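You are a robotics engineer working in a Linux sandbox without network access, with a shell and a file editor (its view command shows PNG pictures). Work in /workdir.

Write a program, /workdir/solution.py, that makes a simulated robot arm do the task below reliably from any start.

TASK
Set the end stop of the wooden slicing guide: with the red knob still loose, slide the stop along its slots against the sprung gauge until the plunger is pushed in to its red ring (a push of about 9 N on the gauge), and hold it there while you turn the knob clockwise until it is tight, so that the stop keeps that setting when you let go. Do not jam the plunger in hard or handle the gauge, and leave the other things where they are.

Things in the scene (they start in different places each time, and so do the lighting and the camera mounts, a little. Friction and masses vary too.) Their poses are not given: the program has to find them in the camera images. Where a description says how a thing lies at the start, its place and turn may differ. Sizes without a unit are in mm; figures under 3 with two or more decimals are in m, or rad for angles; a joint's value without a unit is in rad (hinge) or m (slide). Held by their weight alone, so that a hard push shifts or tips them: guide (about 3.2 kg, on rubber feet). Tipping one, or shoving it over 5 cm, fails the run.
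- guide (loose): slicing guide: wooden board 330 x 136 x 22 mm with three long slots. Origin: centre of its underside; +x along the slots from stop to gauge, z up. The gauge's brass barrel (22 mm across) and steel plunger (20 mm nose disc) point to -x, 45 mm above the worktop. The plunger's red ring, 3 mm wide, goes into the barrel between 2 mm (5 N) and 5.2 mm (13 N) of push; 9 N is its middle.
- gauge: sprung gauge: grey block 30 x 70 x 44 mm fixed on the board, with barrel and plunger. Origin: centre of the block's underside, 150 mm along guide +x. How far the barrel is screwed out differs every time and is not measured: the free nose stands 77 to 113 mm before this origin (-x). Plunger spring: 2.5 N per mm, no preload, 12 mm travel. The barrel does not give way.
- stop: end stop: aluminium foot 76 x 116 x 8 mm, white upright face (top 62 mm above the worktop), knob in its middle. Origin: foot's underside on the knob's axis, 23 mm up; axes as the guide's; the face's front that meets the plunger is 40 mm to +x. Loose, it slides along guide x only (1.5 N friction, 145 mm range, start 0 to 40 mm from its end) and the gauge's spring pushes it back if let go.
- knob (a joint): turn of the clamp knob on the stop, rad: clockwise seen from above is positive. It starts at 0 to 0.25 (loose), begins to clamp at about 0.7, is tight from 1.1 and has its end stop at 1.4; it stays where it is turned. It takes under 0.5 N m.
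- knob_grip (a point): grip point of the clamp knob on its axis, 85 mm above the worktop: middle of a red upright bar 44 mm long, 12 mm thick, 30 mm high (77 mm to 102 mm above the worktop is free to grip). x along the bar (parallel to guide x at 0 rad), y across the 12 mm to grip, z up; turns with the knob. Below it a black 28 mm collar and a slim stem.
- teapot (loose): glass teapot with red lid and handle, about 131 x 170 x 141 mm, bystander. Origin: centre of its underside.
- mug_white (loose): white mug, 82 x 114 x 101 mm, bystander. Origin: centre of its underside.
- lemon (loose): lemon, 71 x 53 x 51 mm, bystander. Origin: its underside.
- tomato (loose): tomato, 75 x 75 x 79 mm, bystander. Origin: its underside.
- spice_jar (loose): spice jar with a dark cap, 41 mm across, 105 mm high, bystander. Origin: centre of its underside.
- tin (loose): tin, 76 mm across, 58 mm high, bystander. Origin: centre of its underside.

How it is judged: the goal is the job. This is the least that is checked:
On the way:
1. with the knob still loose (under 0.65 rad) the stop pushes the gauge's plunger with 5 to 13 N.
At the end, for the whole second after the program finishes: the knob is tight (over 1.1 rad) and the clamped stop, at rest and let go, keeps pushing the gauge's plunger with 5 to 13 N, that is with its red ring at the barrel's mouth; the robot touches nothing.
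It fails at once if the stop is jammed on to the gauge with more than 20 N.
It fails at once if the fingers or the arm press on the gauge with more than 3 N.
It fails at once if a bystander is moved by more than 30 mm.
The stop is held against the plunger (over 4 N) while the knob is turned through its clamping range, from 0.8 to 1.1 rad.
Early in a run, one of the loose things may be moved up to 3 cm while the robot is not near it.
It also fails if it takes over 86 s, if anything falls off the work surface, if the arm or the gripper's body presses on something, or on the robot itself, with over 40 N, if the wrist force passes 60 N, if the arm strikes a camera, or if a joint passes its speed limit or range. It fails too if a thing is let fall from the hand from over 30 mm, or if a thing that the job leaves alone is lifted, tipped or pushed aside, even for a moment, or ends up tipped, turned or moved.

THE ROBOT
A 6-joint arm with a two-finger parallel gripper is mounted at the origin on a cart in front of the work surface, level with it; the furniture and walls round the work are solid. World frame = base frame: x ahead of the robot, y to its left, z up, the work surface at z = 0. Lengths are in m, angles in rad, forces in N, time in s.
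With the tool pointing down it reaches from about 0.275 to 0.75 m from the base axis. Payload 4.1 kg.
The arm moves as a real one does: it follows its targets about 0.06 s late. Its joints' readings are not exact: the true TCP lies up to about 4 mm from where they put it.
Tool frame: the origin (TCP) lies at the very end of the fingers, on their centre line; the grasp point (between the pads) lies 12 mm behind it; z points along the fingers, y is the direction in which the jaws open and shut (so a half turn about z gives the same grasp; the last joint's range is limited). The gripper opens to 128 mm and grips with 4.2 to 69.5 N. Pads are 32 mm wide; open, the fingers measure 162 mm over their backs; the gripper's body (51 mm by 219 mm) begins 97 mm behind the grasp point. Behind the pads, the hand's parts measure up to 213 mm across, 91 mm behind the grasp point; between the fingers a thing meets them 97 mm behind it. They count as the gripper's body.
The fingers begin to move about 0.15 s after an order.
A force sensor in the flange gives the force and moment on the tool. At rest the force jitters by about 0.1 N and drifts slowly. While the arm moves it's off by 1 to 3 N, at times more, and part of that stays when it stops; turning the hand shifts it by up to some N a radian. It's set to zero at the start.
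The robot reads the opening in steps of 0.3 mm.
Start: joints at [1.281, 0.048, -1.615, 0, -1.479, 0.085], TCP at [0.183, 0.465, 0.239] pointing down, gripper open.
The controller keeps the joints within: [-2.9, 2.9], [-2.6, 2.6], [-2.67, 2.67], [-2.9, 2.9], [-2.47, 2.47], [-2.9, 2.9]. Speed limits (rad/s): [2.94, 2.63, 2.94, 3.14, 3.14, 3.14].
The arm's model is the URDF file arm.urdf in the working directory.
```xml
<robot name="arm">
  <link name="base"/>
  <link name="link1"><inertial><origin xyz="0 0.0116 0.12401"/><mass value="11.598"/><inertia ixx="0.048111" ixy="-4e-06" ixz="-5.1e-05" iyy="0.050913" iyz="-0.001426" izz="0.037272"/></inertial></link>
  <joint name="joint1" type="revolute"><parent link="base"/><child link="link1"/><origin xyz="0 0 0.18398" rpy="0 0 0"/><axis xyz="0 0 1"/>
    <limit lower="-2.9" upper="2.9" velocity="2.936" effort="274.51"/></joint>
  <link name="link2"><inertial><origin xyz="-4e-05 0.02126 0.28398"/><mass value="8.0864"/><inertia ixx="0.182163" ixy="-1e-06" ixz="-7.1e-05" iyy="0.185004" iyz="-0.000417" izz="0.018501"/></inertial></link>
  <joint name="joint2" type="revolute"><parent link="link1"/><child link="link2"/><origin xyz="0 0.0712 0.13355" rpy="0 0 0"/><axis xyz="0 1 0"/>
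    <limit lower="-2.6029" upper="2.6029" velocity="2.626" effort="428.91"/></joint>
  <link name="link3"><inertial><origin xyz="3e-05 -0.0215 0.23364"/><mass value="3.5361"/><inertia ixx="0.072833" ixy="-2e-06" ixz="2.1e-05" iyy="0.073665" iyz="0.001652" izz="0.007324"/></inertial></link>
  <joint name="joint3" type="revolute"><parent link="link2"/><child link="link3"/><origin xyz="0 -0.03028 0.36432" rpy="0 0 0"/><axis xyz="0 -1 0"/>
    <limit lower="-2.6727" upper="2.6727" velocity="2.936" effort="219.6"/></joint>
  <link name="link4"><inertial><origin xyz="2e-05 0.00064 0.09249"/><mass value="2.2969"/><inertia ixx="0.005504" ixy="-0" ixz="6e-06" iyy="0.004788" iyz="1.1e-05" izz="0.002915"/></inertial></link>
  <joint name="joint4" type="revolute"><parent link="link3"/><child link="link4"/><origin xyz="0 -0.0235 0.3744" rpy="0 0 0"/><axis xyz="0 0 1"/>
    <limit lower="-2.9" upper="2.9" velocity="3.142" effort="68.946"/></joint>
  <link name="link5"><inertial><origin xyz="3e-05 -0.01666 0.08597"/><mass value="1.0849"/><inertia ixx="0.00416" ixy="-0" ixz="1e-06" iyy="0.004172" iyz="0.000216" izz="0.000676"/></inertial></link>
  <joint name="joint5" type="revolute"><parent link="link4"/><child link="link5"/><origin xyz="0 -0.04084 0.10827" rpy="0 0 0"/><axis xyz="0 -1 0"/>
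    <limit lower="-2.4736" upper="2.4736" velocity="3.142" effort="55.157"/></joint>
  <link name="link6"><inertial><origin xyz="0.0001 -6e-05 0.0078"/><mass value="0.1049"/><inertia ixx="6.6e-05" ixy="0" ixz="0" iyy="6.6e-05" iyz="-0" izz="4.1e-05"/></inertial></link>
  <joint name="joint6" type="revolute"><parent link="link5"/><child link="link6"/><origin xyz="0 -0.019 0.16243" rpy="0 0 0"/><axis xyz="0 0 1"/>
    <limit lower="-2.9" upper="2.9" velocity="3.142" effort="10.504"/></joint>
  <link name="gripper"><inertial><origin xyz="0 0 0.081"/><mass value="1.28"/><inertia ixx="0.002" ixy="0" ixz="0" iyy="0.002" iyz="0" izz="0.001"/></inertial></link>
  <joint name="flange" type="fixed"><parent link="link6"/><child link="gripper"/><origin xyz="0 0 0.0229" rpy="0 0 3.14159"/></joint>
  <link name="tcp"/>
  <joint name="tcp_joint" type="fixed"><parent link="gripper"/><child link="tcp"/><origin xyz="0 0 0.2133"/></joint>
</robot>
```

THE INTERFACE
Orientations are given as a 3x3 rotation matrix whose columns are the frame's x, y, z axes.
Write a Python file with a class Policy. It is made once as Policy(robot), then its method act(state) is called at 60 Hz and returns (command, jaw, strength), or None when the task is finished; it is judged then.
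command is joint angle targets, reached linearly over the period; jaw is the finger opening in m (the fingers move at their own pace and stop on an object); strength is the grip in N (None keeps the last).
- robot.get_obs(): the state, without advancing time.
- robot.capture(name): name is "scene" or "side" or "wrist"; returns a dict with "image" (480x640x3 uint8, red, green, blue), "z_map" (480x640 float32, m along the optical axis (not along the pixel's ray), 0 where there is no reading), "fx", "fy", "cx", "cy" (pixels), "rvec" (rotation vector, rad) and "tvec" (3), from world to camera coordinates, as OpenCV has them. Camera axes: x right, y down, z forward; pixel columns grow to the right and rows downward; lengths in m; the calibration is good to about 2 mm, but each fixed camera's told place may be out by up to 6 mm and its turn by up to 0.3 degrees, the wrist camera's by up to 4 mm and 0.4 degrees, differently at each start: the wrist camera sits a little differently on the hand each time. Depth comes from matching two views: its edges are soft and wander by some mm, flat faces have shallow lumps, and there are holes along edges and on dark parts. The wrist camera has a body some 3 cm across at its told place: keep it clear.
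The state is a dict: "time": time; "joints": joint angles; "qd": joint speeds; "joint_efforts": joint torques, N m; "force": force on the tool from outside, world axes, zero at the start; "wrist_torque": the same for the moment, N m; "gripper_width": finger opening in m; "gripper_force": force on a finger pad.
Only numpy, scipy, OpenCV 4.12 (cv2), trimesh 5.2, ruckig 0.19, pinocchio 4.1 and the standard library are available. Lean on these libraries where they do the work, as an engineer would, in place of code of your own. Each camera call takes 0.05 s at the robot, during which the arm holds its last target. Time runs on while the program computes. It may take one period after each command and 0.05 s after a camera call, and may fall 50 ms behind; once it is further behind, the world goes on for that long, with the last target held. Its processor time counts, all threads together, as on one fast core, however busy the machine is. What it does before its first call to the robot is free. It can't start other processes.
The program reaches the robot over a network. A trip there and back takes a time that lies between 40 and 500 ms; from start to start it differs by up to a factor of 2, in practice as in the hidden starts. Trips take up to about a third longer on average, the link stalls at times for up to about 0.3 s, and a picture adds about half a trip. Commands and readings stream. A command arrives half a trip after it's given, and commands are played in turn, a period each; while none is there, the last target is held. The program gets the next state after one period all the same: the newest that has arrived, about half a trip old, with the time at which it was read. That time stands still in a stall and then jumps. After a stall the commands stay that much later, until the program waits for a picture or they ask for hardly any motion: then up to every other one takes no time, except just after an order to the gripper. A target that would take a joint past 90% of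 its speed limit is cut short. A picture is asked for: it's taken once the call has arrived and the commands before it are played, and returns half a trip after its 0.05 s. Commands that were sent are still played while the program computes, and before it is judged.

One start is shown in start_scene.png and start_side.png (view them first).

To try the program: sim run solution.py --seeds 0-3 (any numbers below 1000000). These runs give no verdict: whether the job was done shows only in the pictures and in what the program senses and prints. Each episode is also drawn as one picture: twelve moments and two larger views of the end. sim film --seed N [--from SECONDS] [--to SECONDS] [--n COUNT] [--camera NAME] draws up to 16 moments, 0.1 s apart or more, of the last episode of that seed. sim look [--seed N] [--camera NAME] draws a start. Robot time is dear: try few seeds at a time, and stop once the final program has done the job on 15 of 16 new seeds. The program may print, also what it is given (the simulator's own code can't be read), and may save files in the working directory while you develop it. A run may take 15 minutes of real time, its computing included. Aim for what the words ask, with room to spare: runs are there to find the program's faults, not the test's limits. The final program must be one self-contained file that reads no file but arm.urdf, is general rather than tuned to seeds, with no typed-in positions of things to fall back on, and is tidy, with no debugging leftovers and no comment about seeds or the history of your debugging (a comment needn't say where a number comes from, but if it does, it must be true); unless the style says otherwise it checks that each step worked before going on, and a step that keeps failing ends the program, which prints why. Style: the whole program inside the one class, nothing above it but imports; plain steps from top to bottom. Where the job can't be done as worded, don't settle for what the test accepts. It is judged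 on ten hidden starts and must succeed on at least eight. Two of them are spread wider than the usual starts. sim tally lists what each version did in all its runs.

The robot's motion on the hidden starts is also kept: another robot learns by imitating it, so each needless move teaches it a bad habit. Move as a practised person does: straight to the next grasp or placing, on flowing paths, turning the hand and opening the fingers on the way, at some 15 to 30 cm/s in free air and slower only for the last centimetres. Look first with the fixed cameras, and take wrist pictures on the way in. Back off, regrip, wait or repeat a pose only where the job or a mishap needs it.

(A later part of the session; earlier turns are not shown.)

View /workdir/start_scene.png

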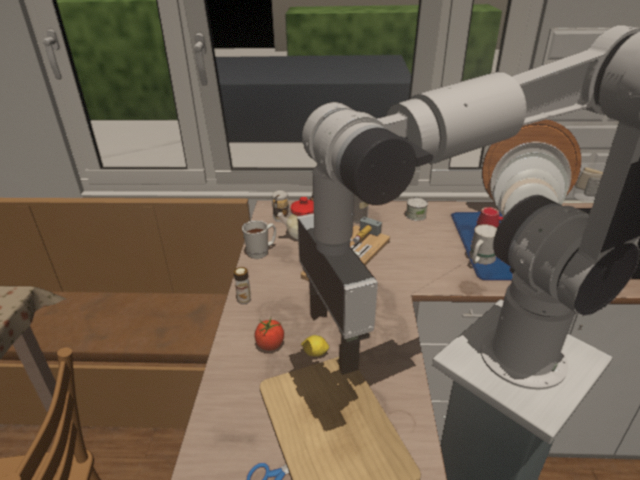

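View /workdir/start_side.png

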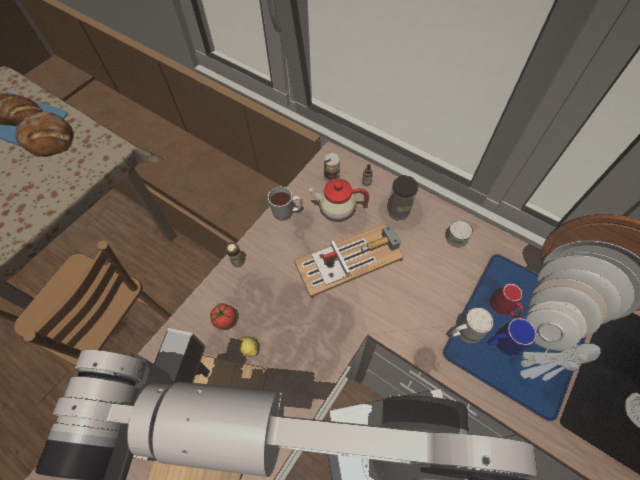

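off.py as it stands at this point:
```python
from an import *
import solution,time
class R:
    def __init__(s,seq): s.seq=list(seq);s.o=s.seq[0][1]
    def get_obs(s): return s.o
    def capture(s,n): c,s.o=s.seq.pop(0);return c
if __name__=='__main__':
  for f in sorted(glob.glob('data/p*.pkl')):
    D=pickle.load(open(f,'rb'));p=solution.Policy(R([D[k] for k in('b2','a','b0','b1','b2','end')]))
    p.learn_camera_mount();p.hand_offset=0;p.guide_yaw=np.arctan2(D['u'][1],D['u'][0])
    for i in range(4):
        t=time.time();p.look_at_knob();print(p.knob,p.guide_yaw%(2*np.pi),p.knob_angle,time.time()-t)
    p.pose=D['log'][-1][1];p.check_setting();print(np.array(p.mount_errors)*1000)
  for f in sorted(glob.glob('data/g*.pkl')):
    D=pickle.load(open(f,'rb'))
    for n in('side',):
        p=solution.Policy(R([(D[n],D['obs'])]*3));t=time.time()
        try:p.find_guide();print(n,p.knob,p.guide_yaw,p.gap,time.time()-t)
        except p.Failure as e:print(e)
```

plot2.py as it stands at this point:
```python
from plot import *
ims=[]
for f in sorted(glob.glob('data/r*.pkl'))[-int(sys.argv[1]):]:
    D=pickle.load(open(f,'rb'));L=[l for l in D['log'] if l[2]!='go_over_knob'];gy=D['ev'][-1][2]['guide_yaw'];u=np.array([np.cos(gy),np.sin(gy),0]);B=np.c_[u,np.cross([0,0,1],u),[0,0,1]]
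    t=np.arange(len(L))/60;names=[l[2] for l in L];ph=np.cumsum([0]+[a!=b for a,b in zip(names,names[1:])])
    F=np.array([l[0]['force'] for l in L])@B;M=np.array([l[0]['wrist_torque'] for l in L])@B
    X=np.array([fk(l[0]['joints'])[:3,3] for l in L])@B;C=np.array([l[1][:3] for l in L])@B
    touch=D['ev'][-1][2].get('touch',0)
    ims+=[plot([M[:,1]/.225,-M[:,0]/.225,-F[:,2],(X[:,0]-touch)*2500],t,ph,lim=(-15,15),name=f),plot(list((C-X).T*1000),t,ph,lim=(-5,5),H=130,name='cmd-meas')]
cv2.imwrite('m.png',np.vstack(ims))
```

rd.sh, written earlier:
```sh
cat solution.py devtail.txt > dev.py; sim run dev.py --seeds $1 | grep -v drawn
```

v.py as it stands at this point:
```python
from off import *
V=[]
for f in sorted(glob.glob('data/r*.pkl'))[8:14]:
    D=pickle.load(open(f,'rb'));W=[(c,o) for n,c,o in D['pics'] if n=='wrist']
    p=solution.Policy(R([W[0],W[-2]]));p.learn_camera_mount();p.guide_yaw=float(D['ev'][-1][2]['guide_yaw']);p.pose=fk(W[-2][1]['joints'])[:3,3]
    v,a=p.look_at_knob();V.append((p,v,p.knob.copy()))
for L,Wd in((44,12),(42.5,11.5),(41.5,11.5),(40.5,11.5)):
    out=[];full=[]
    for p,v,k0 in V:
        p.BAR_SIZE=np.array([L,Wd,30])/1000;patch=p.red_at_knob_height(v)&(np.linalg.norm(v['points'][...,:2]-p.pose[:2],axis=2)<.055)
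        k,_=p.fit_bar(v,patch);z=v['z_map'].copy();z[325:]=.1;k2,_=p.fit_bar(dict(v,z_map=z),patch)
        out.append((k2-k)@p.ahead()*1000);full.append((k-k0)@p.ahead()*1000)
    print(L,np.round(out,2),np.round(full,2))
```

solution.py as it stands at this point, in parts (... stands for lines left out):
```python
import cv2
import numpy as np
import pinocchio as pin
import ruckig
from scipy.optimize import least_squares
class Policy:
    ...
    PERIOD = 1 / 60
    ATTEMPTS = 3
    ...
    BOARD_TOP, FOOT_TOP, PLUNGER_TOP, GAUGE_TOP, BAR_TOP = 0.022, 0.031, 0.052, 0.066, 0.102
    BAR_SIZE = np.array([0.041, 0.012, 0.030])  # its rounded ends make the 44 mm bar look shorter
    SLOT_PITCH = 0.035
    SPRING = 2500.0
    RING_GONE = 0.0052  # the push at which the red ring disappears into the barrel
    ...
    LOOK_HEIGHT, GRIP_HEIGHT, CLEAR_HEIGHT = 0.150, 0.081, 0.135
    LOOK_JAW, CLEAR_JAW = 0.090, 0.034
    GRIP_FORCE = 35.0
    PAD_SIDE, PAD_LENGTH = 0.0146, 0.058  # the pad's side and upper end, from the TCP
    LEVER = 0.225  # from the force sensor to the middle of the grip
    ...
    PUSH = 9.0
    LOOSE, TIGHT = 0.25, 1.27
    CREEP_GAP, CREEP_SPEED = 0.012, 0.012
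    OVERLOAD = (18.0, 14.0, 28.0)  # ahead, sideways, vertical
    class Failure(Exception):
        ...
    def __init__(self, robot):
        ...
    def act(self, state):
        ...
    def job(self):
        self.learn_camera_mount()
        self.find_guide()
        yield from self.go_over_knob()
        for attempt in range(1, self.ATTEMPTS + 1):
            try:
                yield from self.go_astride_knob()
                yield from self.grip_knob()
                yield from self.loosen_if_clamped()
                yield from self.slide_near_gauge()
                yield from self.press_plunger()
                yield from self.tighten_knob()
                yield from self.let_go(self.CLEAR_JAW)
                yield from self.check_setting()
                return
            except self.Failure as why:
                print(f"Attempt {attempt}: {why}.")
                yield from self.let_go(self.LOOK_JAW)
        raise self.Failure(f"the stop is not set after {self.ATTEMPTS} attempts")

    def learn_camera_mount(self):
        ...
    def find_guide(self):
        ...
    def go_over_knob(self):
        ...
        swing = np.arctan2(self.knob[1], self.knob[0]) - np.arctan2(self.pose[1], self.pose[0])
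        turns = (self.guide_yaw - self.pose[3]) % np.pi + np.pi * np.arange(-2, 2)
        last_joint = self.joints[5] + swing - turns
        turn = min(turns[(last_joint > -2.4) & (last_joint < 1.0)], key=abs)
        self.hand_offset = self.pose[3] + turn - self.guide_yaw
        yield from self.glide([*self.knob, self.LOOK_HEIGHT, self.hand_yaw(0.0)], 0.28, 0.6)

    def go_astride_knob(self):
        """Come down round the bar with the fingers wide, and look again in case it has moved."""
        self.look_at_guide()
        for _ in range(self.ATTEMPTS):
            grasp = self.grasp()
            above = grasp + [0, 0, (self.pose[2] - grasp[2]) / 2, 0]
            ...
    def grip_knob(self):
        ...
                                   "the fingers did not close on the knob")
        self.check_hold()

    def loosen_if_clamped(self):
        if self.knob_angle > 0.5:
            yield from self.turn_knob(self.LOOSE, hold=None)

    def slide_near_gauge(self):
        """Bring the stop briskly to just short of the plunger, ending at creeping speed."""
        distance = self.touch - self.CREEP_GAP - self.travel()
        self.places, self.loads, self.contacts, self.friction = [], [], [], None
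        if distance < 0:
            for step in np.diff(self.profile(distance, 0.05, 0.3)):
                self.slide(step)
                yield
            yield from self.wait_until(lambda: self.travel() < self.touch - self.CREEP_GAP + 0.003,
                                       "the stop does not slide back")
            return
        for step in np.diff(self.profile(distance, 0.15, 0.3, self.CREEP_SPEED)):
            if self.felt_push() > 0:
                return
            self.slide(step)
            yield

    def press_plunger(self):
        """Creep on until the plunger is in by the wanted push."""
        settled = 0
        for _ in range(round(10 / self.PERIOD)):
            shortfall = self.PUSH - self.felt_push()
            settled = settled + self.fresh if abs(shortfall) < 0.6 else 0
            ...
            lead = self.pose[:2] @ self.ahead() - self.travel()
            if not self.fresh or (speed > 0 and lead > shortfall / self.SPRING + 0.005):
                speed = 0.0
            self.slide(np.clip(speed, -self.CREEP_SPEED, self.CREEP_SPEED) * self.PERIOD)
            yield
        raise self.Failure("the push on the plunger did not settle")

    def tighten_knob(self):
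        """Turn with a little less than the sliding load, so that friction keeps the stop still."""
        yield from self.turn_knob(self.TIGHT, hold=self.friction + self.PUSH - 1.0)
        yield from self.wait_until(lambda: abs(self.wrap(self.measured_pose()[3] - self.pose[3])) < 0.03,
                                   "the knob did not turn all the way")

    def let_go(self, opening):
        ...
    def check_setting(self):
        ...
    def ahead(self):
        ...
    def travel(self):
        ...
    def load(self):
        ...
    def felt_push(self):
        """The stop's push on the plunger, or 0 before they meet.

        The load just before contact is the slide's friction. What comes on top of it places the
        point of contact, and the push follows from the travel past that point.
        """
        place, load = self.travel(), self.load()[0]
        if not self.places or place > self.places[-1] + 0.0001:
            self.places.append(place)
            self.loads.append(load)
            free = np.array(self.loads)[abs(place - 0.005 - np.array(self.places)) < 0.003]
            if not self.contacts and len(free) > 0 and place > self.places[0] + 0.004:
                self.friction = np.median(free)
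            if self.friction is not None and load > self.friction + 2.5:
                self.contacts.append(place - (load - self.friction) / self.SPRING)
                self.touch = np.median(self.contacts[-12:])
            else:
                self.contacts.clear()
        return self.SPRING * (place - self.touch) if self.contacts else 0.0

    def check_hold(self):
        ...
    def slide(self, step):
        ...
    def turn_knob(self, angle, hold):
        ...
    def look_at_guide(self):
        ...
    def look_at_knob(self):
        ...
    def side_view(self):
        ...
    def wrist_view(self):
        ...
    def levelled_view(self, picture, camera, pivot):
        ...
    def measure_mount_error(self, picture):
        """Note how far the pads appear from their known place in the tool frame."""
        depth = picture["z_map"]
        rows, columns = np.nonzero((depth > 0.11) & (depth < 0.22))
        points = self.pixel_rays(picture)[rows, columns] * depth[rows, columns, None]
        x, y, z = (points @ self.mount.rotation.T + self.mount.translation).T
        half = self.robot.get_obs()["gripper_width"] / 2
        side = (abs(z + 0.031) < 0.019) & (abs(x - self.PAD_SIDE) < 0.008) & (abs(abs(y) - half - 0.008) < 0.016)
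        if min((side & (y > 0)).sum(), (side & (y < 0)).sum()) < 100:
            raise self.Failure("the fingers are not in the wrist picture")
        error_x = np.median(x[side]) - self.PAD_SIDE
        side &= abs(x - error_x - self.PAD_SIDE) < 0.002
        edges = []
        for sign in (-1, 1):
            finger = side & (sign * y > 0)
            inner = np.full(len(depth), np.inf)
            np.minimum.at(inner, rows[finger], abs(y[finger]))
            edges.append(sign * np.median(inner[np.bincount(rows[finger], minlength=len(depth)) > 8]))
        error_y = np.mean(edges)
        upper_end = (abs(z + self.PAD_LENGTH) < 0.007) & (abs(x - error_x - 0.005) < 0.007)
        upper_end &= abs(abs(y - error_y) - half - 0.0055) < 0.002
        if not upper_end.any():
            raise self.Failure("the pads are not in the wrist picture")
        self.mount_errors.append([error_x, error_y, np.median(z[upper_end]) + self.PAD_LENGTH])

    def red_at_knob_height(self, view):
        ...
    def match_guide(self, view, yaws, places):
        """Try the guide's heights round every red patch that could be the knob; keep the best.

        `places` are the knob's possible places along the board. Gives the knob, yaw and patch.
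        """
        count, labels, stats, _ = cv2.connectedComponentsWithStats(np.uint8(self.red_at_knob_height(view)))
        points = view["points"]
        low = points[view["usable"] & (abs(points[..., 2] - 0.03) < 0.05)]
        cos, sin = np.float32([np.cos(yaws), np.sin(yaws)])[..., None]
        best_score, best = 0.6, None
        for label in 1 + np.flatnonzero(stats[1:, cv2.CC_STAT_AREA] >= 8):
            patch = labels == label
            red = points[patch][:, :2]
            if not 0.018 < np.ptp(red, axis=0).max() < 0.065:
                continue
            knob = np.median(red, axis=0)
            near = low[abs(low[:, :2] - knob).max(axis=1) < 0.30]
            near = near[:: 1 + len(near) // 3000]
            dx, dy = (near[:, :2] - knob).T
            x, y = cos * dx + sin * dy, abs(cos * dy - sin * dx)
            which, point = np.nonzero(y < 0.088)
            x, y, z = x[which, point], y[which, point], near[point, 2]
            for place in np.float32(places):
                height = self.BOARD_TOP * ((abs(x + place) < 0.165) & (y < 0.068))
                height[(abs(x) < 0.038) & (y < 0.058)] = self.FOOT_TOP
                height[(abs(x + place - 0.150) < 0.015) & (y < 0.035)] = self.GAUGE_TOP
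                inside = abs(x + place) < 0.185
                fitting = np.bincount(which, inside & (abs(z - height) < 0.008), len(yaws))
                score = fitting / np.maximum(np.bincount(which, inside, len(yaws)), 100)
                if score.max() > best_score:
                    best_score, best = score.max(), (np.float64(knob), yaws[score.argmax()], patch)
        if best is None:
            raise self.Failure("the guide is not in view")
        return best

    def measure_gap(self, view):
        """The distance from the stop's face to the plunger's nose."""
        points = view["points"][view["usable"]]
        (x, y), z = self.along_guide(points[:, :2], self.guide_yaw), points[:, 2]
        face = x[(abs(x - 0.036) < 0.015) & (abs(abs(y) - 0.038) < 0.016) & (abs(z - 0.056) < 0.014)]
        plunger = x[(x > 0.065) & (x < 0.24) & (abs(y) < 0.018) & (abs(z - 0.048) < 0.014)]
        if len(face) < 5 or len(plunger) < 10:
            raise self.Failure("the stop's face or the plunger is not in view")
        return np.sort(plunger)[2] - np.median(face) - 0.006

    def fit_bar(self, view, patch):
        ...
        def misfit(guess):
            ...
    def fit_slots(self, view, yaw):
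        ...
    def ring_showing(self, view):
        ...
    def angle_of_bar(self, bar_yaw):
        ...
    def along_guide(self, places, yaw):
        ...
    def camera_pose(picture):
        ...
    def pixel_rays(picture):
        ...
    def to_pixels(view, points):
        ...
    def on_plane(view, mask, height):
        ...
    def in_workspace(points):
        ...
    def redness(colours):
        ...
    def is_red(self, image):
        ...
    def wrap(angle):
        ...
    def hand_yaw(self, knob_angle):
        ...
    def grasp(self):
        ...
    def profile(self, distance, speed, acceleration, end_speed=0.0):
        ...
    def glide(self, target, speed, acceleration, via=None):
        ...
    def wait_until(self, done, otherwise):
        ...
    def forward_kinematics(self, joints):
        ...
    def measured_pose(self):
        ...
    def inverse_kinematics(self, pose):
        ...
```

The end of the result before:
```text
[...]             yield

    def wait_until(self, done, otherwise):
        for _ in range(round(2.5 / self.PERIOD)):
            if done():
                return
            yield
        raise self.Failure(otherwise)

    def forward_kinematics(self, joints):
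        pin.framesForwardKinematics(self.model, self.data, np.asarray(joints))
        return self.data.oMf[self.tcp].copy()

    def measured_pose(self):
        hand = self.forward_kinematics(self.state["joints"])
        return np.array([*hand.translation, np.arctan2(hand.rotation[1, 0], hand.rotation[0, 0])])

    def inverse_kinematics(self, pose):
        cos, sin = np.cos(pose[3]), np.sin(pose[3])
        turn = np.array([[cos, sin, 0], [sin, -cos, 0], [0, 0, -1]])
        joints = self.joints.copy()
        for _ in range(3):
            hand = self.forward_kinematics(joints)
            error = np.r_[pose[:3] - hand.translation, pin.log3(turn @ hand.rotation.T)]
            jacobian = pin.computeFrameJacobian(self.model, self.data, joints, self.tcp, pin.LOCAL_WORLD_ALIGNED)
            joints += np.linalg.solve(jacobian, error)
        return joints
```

```bash
cd /workdir; sed -e 's/^        if not upper_end.any/        print("pad",(side\&(y>0)).sum(),(side\&(y<0)).sum(),upper_end.sum())\n&/' -e 's/^        if best is None/        print("score",len(yaws),round(best_score,2),np.ptp(points[best[2]][:,:2],axis=0).max().round(3),best[2].sum())\n&/' -e 's/^        if len(face) < 5/        print("gap",len(face),len(plunger))\n&/' solution.py > dbg.py; cat > v.py <<'E'
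from off import *
import dbg
for f in sorted(glob.glob('data/r*.pkl')):
    D=pickle.load(open(f,'rb'));p=dbg.Policy(R([(c,o) for n,c,o in D['pics']]));p.learn_camera_mount();p.find_guide();p.look_at_guide()
    print('yaw %.4f'%(p.guide_yaw-[e for e in D['ev'] if e[0] in('go_astride_knob','grip_knob')][0][2]['guide_yaw']))
    for n,c,o in D['pics'][3:]: p.wrist_view()
E
python v.py > o.txt; grep score o.txt | sort | awk '{printf "%s|",$0}'; echo; grep gap o.txt| tr '\n' '|'; echo; grep yaw o.txt | tr '\n' '|'; echo; for k in 2 3 4; do grep pad o.txt | sort -n -k$k | head -2; done
```

```text
score 120 0.76 0.037 64|score 120 0.76 0.037 64|score 120 0.77 0.038 82|score 120 0.78 0.037 69|score 120 0.78 0.037 69|score 120 0.78 0.039 71|score 120 0.78 0.04 83|score 120 0.79 0.038 69|score 120 0.79 0.038 76|score 120 0.8 0.033 71|score 120 0.8 0.033 71|score 120 0.8 0.033 71|score 120 0.8 0.038 76|score 120 0.82 0.031 61|score 120 0.82 0.031 61|score 120 0.83 0.036 67|score 120 0.83 0.036 67|score 25 0.88 0.047 1041|score 25 0.88 0.048 1161|score 25 0.89 0.044 1054|score 25 0.89 0.047 1065|score 25 0.9 0.045 1028|score 25 0.9 0.045 1028|score 25 0.9 0.046 1060|score 25 0.9 0.048 1054|score 25 0.9 0.051 1072|score 25 0.91 0.044 1238|score 25 0.91 0.045 1073|score 25 0.91 0.049 1109|score 25 0.92 0.041 1071|score 25 0.92 0.049 1053|score 25 0.92 0.05 1051|score 25 0.92 0.051 1102|score 25 0.93 0.047 1041|
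gap 109 202|gap 78 158|gap 78 226|gap 51 278|gap 109 202|gap 51 278|gap 98 224|gap 70 187|gap 91 236|gap 72 259|gap 81 266|gap 79 262|gap 66 191|gap 72 199|gap 81 266|gap 98 224|gap 70 187|
yaw -0.0009|yaw 0.0001|yaw -0.0017|yaw -0.0006|yaw -0.0009|yaw -0.0007|yaw 0.0003|yaw -0.0001|yaw -0.0006|yaw -0.0018|yaw 0.0008|yaw -0.0006|yaw 0.0008|yaw 0.0001|yaw 0.0000|yaw -0.0000|yaw -0.0000|
pad 593 778 567
pad 629 793 492
pad 724 732 653
pad 651 740 550
pad 756 944 416
pad 716 825 429
```

```bash
cd /workdir; sim run solution.py --seeds 200-207
```

```text
seed 200: ran (12.97 s, 0.05 s of it while the program computed)
  peaks (forces smoothed over 0.04 s; joint_speed as a share of its limit): {'wrist_N': 11.1, 'joint_speed': 0.35}
  printed:
    Set: the knob stands at 1.27 rad and the ring shows a push of 9.0 N.
seed 201: ran (13.13 s, 0.05 s of it while the program computed)
  peaks (forces smoothed over 0.04 s; joint_speed as a share of its limit): {'wrist_N': 15.72, 'joint_speed': 0.35}
  printed:
    Set: the knob stands at 1.27 rad and the ring shows a push of 9.2 N.
seed 202: ran (12.92 s, 0.13 s of it while the program computed)
  peaks (forces smoothed over 0.04 s; joint_speed as a share of its limit): {'wrist_N': 11.18, 'joint_speed': 0.38}
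  printed:
    Set: the knob stands at 1.27 rad and the ring shows a push of 8.5 N.
seed 203: ran (11.77 s)
  peaks (forces smoothed over 0.04 s; joint_speed as a share of its limit): {'wrist_N': 11.12, 'joint_speed': 0.35}
  printed:
    Set: the knob stands at 1.29 rad and the ring shows a push of 9.2 N.
seed 204: ran (12.93 s, 0.06 s of it while the program computed)
  peaks (forces smoothed over 0.04 s; joint_speed as a share of its limit): {'wrist_N': 10.32, 'joint_speed': 0.35}
  printed:
    Set: the knob stands at 1.28 rad and the ring shows a push of 9.2 N.
seed 205: ran (15.34 s)
  peaks (forces smoothed over 0.04 s; joint_speed as a share of its limit): {'wrist_N': 10.01, 'joint_speed': 0.35}
  printed:
    Set: the knob stands at 1.28 rad and the ring shows a push of 9.2 N.
seed 206: ran (12.23 s, 0.09 s of it while the program computed)
  peaks (forces smoothed over 0.04 s; joint_speed as a share of its limit): {'wrist_N': 9.94, 'joint_speed': 0.35}
  printed:
    Set: the knob stands at 1.26 rad and the ring shows a push of 9.0 N.
seed 207: ran (12.92 s, 0.15 s of it while the program computed)
  peaks (forces smoothed over 0.04 s; joint_speed as a share of its limit): {'wrist_N': 12.83, 'joint_speed': 0.35}
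  printed:
    Set: the knob stands at 1.28 rad and the ring shows a push of 9.8 N.
seed 200 drawn, picture: /workdir/pics/film_34_200.png
seed 201 drawn, picture: /workdir/pics/film_34_201.png
seed 202 drawn, picture: /workdir/pics/film_34_202.png
seed 203 drawn, picture: /workdir/pics/film_34_203.png
seed 204 drawn, picture: /workdir/pics/film_34_204.png
seed 205 drawn, picture: /workdir/pics/film_34_205.png
seed 206 drawn, picture: /workdir/pics/film_34_206.png
seed 207 drawn, picture: /workdir/pics/film_34_207.png
8 run
```

View /workdir/pics/film_34_207.png

View /workdir/pics/film_34_205.png

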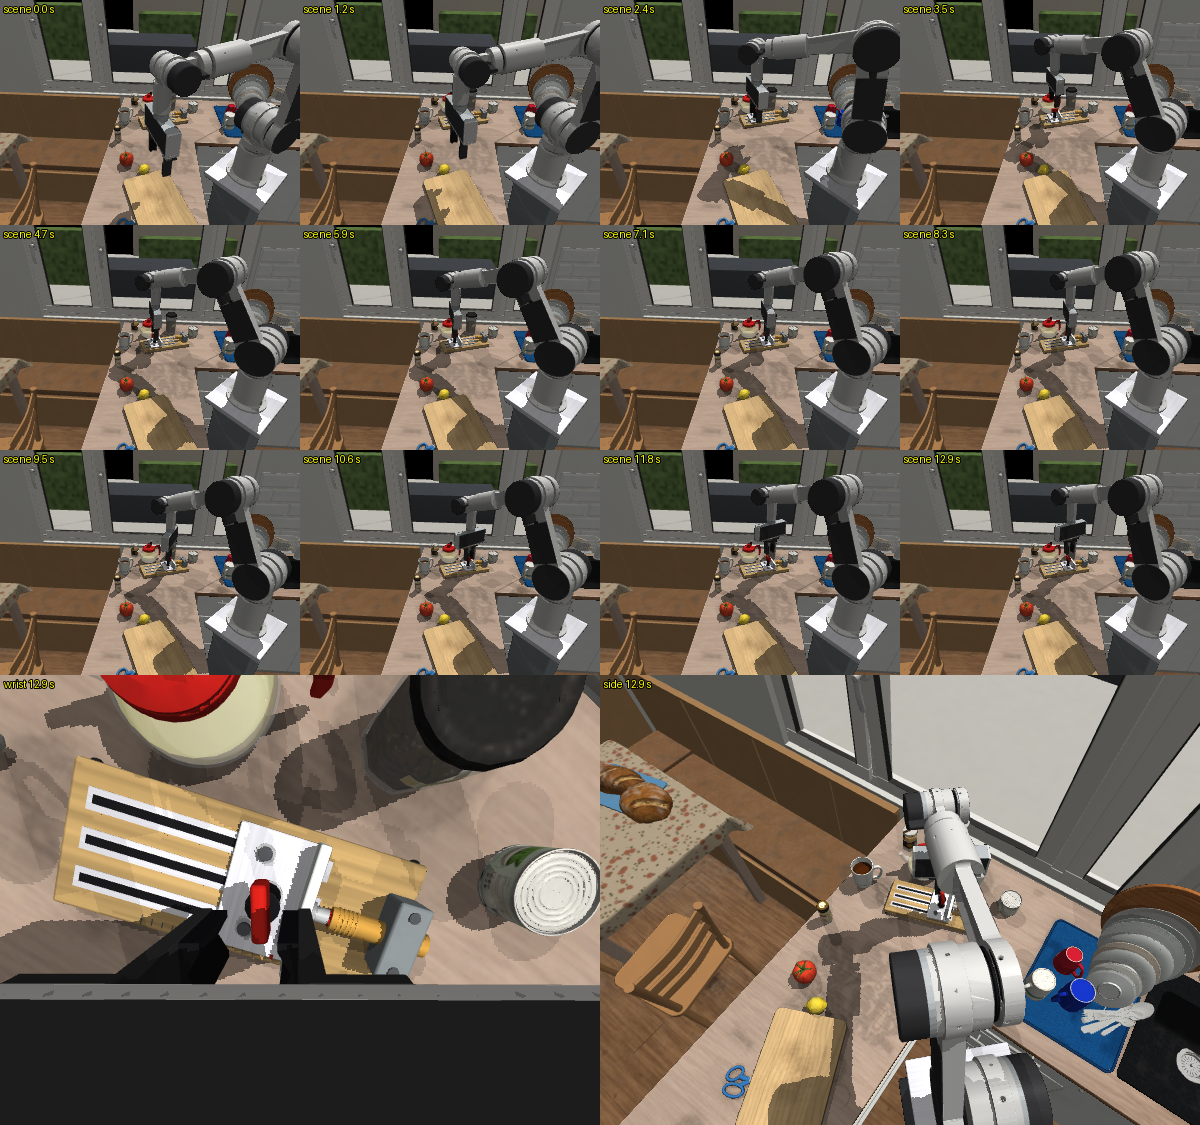

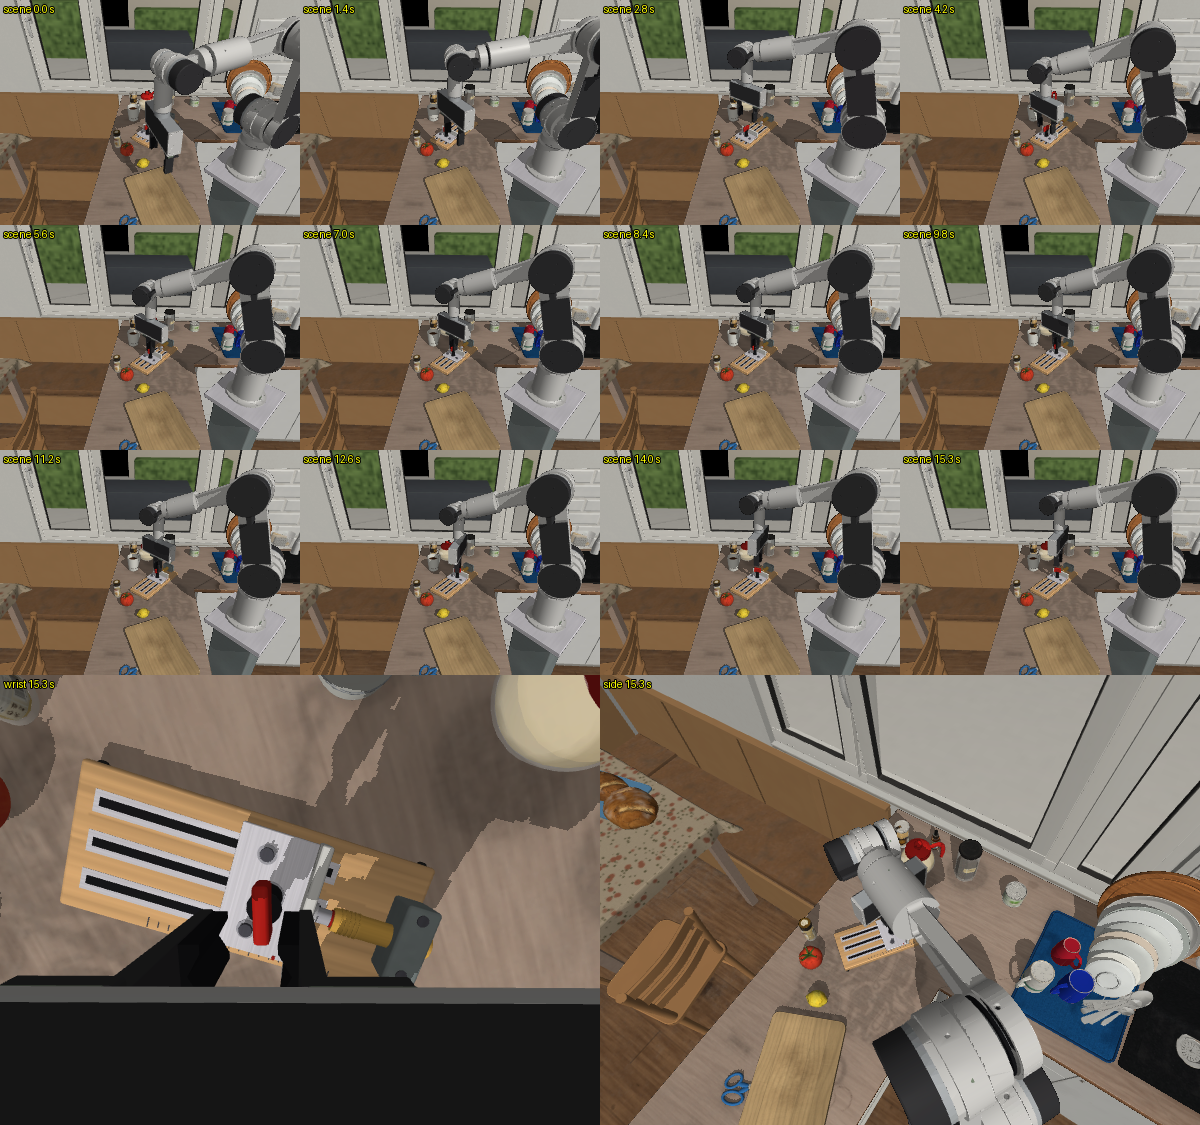

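```bash
cd /workdir; bash rd.sh 205; python plot2.py 1
```

View /workdir/m.png

```text
seed 205: ran (15.34 s)
  peaks (forces smoothed over 0.04 s; joint_speed as a share of its limit): {'wrist_N': 10.01, 'joint_speed': 0.35}
  printed:
    Set: the knob stands at 1.28 rad and the ring shows a push of 9.2 N.
    data/r1799219805038488399.pkl knob [0.538 0.214] yaw 4.87 moved 18.8 mm -0.000 rad angle 0.09 gap 108.1 err -0.9 fric 2.3
    late move 0.0 mm 0.000 rad looks 5
1 run
```

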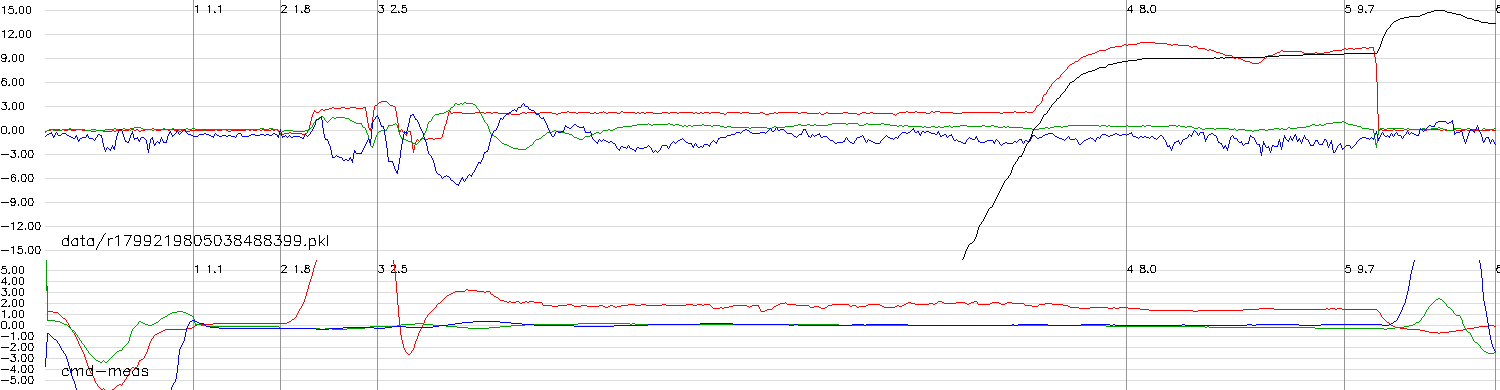

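```bash
cd /workdir; python - <<'E'
s=open('solution.py').read()
def rep(a,b):
    global s
    assert s.count(a)==1,a
    s=s.replace(a,b)
rep('''free = np.array(self.loads)[abs(place - 0.005 - np.array(self.places)) < 0.003]
            if not self.contacts and len(free) > 0 and place > self.places[0] + 0.004:''','''free = np.array(self.loads)[np.array(self.places) < place - 0.002][-20:]
            if not self.contacts and place > self.places[0] + 0.004:''')
rep('''            if self.felt_push() > 0:
                return
''','''            if self.felt_push() > 0 and self.load()[0] > self.friction + 4:  # met sooner than expected
                return
''')
open('solution.py','w').write(s)
E
cat > v.py <<'E'
from off import *
for f in sorted(glob.glob('data/r*.pkl'))[4:]:
    D=pickle.load(open(f,'rb'));p=solution.Policy(R([(c,o) for n,c,o in D['pics']]));p.guide_yaw=float(D['ev'][-1][2]['guide_yaw'])
    z=[l[0] for l in D['log'] if l[2]=='grip_knob'][3];p.force_zero,p.moment_zero=z['force'],z['wrist_torque'];false=0;mx=-9
    for st,_,ph in D['log']:
        if ph=='tighten_knob':break
        if ph in('slide_near_gauge','press_plunger'):
            p.state=st;x=p.felt_push()
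            if ph[0]=='s' and p.friction is not None: false+=x>0;mx=max(mx,p.load()[0]-p.friction)
    print(f[-9:-4],'false',false,'max rise %.1f fric %.2f push %.1f'%(mx,p.friction,x))
E
python v.py && sim run solution.py --seeds 208-215 | grep -v drawn
```

```text
23196 false 0 max rise 0.3 fric 1.96 push 8.5
66911 false 0 max rise 0.3 fric 2.19 push 8.7
19884 false 0 max rise 0.6 fric 2.14 push 8.8
08384 false 0 max rise 0.6 fric 2.00 push 8.7
33123 false 0 max rise 0.6 fric 2.03 push 8.8
40543 false 0 max rise 0.7 fric 2.19 push 8.6
21524 false 0 max rise 0.5 fric 2.06 push 8.7
68227 false 0 max rise 0.3 fric 2.19 push 8.6
95780 false 0 max rise 0.9 fric 1.87 push 8.8
45097 false 0 max rise 0.3 fric 2.17 push 8.7
87579 false 0 max rise 0.4 fric 2.21 push 4.7
92718 false 0 max rise 0.6 fric 1.97 push 8.6
11464 false 0 max rise 0.7 fric 2.54 push 8.7
88399 false 0 max rise 0.3 fric 2.22 push 8.6
seed 208: ran (12.66 s)
  peaks (forces smoothed over 0.04 s; joint_speed as a share of its limit): {'wrist_N': 11.1, 'joint_speed': 0.35}
  printed:
    Set: the knob stands at 1.28 rad and the ring shows a push of 8.5 N.
seed 209: ran (14.15 s, 0.05 s of it while the program computed)
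  peaks (forces smoothed over 0.04 s; joint_speed as a share of its limit): {'wrist_N': 14.39, 'joint_speed': 0.35}
  printed:
    Set: the knob stands at 1.27 rad and the ring shows a push of 8.7 N.
seed 210: ran (12.62 s, 0.23 s of it while the program computed)
  peaks (forces smoothed over 0.04 s; joint_speed as a share of its limit): {'wrist_N': 10.19, 'joint_speed': 0.35}
  printed:
    Set: the knob stands at 1.27 rad and the ring shows a push of 8.2 N.
seed 211: ran (11.67 s)
  peaks (forces smoothed over 0.04 s; joint_speed as a share of its limit): {'wrist_N': 10.17, 'joint_speed': 0.5}
  printed:
    Set: the knob stands at 1.27 rad and the ring shows a push of 8.5 N.
seed 212: ran (12.87 s, 0.12 s of it while the program computed)
  peaks (forces smoothed over 0.04 s; joint_speed as a share of its limit): {'wrist_N': 11.59, 'joint_speed': 0.35}
  printed:
    Set: the knob stands at 1.27 rad and the ring shows a push of 9.2 N.
seed 213: ran (12.95 s)
  peaks (forces smoothed over 0.04 s; joint_speed as a share of its limit): {'wrist_N': 10.16, 'joint_speed': 0.4}
  printed:
    Set: the knob stands at 1.28 rad and the ring shows a push of 8.2 N.
seed 214: ran (12.11 s, 0.06 s of it while the program computed)
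  peaks (forces smoothed over 0.04 s; joint_speed as a share of its limit): {'wrist_N': 10.96, 'joint_speed': 0.35}
  printed:
    Set: the knob stands at 1.28 rad and the ring shows a push of 8.5 N.
seed 215: ran (12.39 s)
  peaks (forces smoothed over 0.04 s; joint_speed as a share of its limit): {'wrist_N': 10.35, 'joint_speed': 0.35}
  printed:
    Set: the knob stands at 1.26 rad and the ring shows a push of 8.7 N.
8 run
```

```bash
cd /workdir; sim run solution.py --seeds 216-223 | grep -v drawn; sim tally | tail -30; python -c "
import cv2,numpy as np,glob
I=[cv2.resize(cv2.imread(sorted(glob.glob(f'pics/film_*_{s}.png'))[-1])[675:,:600],None,fx=.8,fy=.8,interpolation=cv2.INTER_AREA) for s in range(208,224)]
cv2.imwrite('m.png',np.vstack([np.hstack(I[i:i+4]) for i in range(0,16,4)]))"
```

View /workdir/m.png

```text
seed 216: ran (12.27 s)
  peaks (forces smoothed over 0.04 s; joint_speed as a share of its limit): {'wrist_N': 10.37, 'joint_speed': 0.37}
  printed:
    Set: the knob stands at 1.27 rad and the ring shows a push of 8.7 N.
seed 217: ran (12.25 s, 0.05 s of it while the program computed)
  peaks (forces smoothed over 0.04 s; joint_speed as a share of its limit): {'wrist_N': 10.43, 'joint_speed': 0.35}
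  printed:
    Set: the knob stands at 1.27 rad and the ring shows a push of 8.5 N.
seed 218: ran (11.82 s, 0.12 s of it while the program computed)
  peaks (forces smoothed over 0.04 s; joint_speed as a share of its limit): {'wrist_N': 11.5, 'joint_speed': 0.38}
  printed:
    Set: the knob stands at 1.27 rad and the ring shows a push of 9.2 N.
seed 219: ran (13.42 s, 0.05 s of it while the program computed)
  peaks (forces smoothed over 0.04 s; joint_speed as a share of its limit): {'wrist_N': 11.57, 'joint_speed': 0.35}
  printed:
    Set: the knob stands at 1.27 rad and the ring shows a push of 9.5 N.
seed 220: ran (13.39 s, 0.06 s of it while the program computed)
  peaks (forces smoothed over 0.04 s; joint_speed as a share of its limit): {'wrist_N': 11.45, 'joint_speed': 0.35}
  printed:
    Set: the knob stands at 1.28 rad and the ring shows a push of 9.0 N.
seed 221: ran (11.59 s, 0.07 s of it while the program computed)
  peaks (forces smoothed over 0.04 s; joint_speed as a share of its limit): {'wrist_N': 10.13, 'joint_speed': 0.35}
  printed:
    Set: the knob stands at 1.27 rad and the ring shows a push of 8.5 N.
seed 222: ran (12.83 s, 0.06 s of it while the program computed)
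  peaks (forces smoothed over 0.04 s; joint_speed as a share of its limit): {'wrist_N': 10.23, 'joint_speed': 0.35}
  printed:
    Set: the knob stands at 1.28 rad and the ring shows a push of 8.5 N.
seed 223: ran (13.43 s, 0.05 s of it while the program computed)
  peaks (forces smoothed over 0.04 s; joint_speed as a share of its limit): {'wrist_N': 11.48, 'joint_speed': 0.35}
  printed:
    Set: the knob stands at 1.27 rad and the ring shows a push of 9.5 N.
8 run
versions 1-1: 4 runs
version 2, probe.py: 2 runs, on seeds 1-2; peak wrist force 2 N, highest fall 0 mm, largest shift of a thing to be left alone 0 mm
version 3, probe.py: 2 runs, on seeds 2-3; peak wrist force 22 N, highest fall 0 mm, largest shift of a thing to be left alone 0 mm
version 4, dev.py: 4 runs, on seeds 0-3; peak wrist force 17 N, highest fall 0 mm, largest shift of a thing to be left alone 0 mm
version 5, dev.py: 4 runs, on seeds 0-1,4-5; peak wrist force 12 N, highest fall 0 mm, largest shift of a thing to be left alone 0 mm
version 6, probe.py: 1 runs, on seeds 5; peak wrist force 4 N, highest fall 0 mm, largest shift of a thing to be left alone 0 mm
version 7, dev.py: 6 runs, on seeds 6-11; peak wrist force 15 N, highest fall 0 mm, largest shift of a thing to be left alone 0 mm
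version 8, fa.py: 1 runs, on seeds 9; peak wrist force 12 N, highest fall 0 mm, largest shift of a thing to be left alone 0 mm
version 9, fb.py: 1 runs, on seeds 4; peak wrist force 13 N, highest fall 0 mm, largest shift of a thing to be left alone 0 mm
version 10, fc.py: 1 runs, on seeds 5; peak wrist force 13 N, highest fall 0 mm, largest shift of a thing to be left alone 0 mm
version 11, solution.py: 8 runs, on seeds 200-207; peak wrist force 16 N, highest fall 0 mm, largest shift of a thing to be left alone 0 mm
version 12, dev.py: 1 runs, on seeds 205; peak wrist force 10 N, highest fall 0 mm, largest shift of a thing to be left alone 0 mm
version 13, solution.py as it stands: 16 runs, on seeds 208-223; peak wrist force 14 N, highest fall 0 mm, largest shift of a thing to be left alone 0 mm
```

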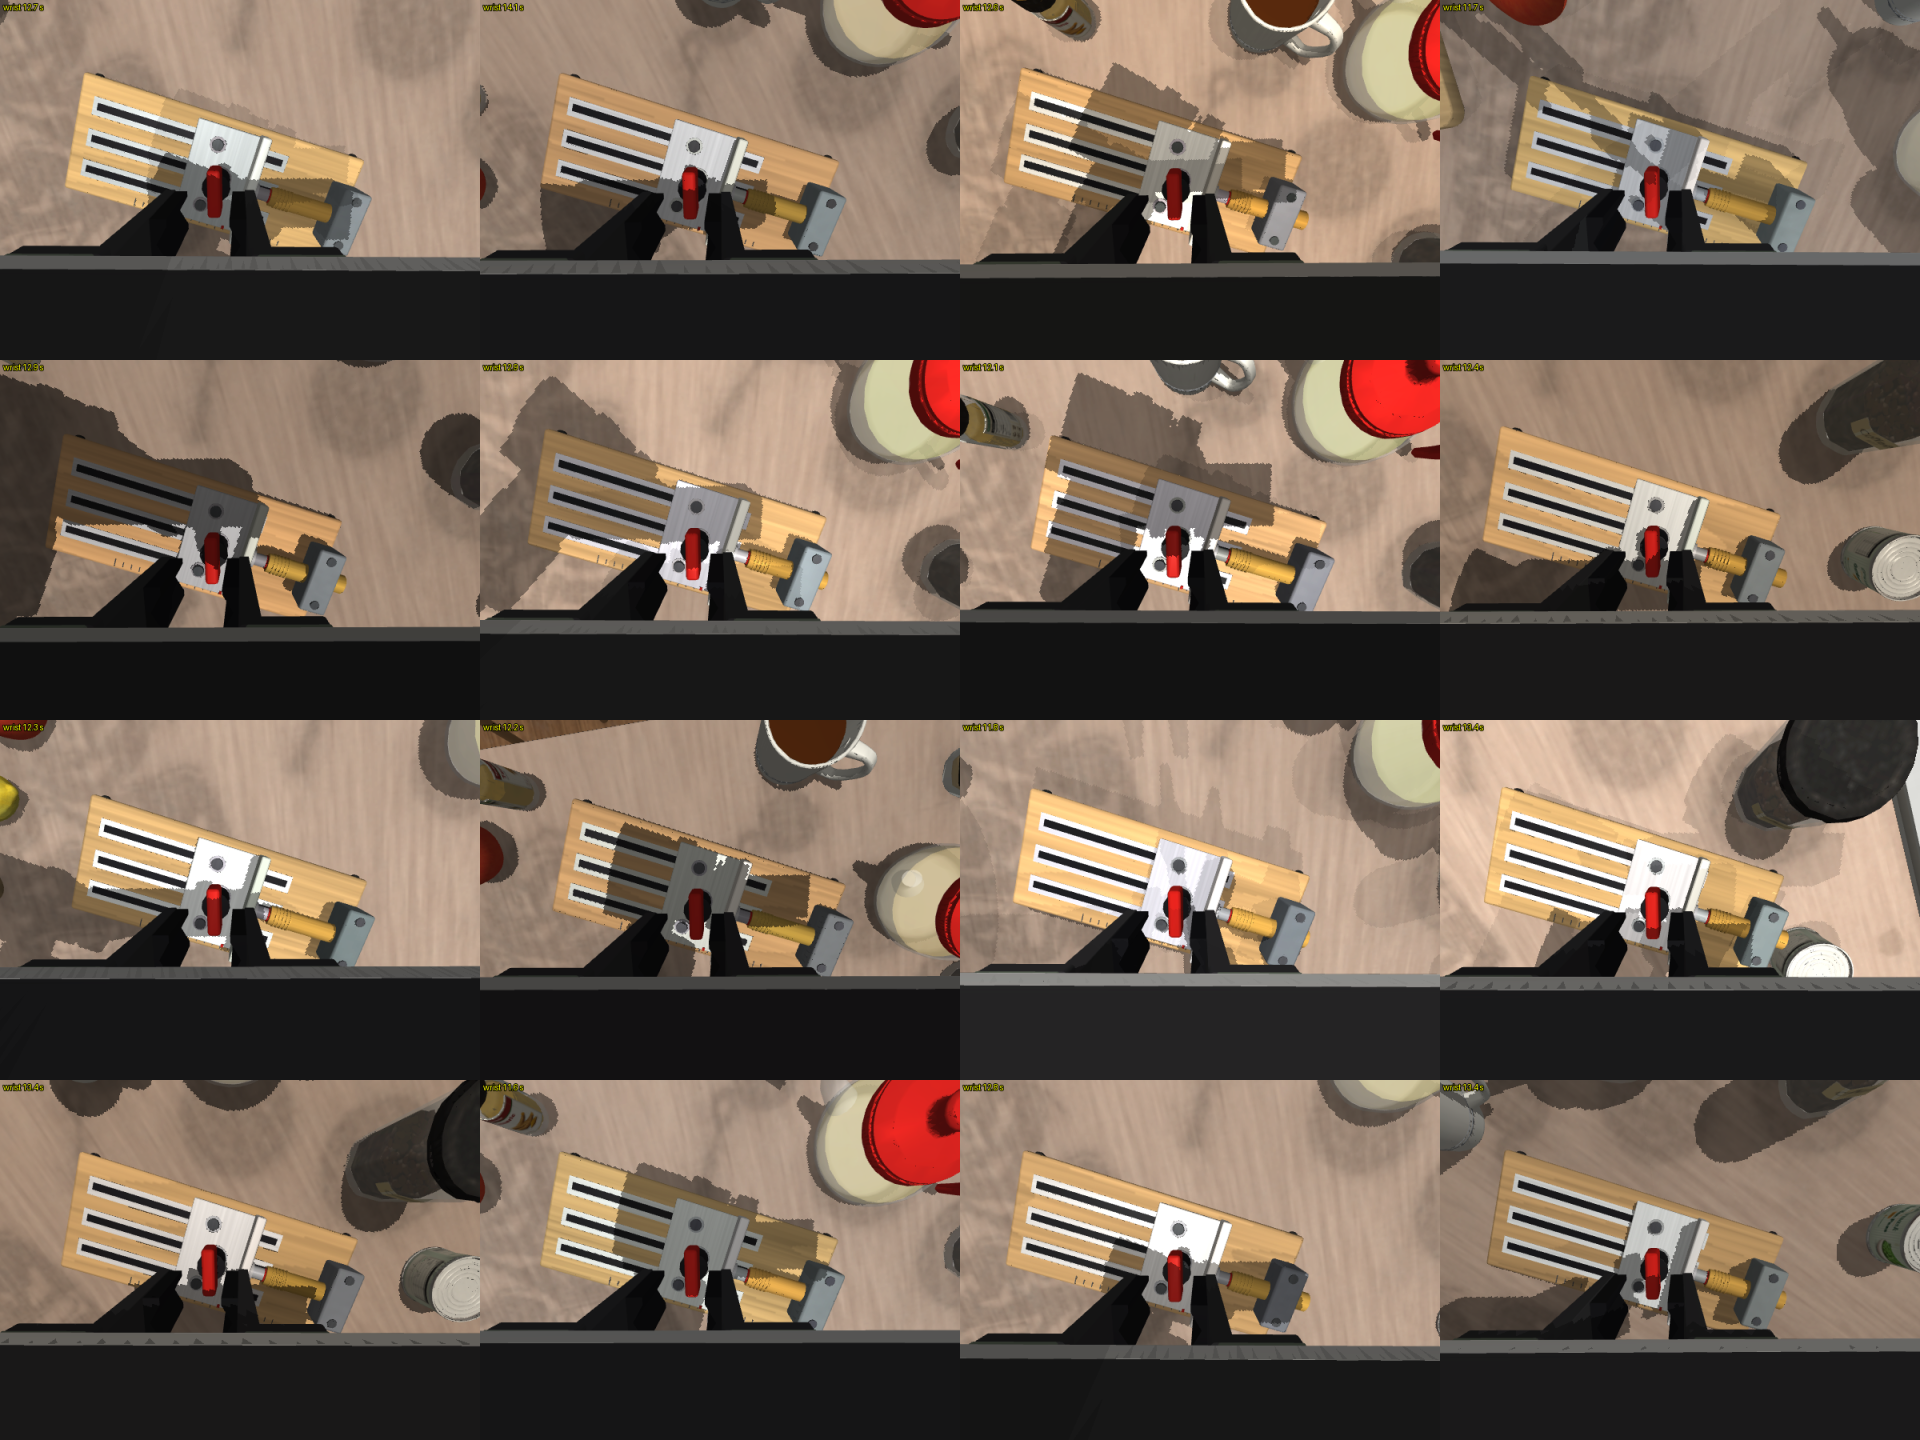

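```bash
cd /workdir; rm -rf data __pycache__ an.py an2.py base.txt dbg.py dev.py devtail.txt fa.py fb.py fc.py fake.py grab.py l.txt m.png m2.png o.txt off.py plot.py plot2.py probe.py rd.sh ring.py v.py v0.py; ls; wc -l solution.py
```

```text
arm.urdf
pics
solution.py
start_scene.png
start_side.png
581 solution.py
```

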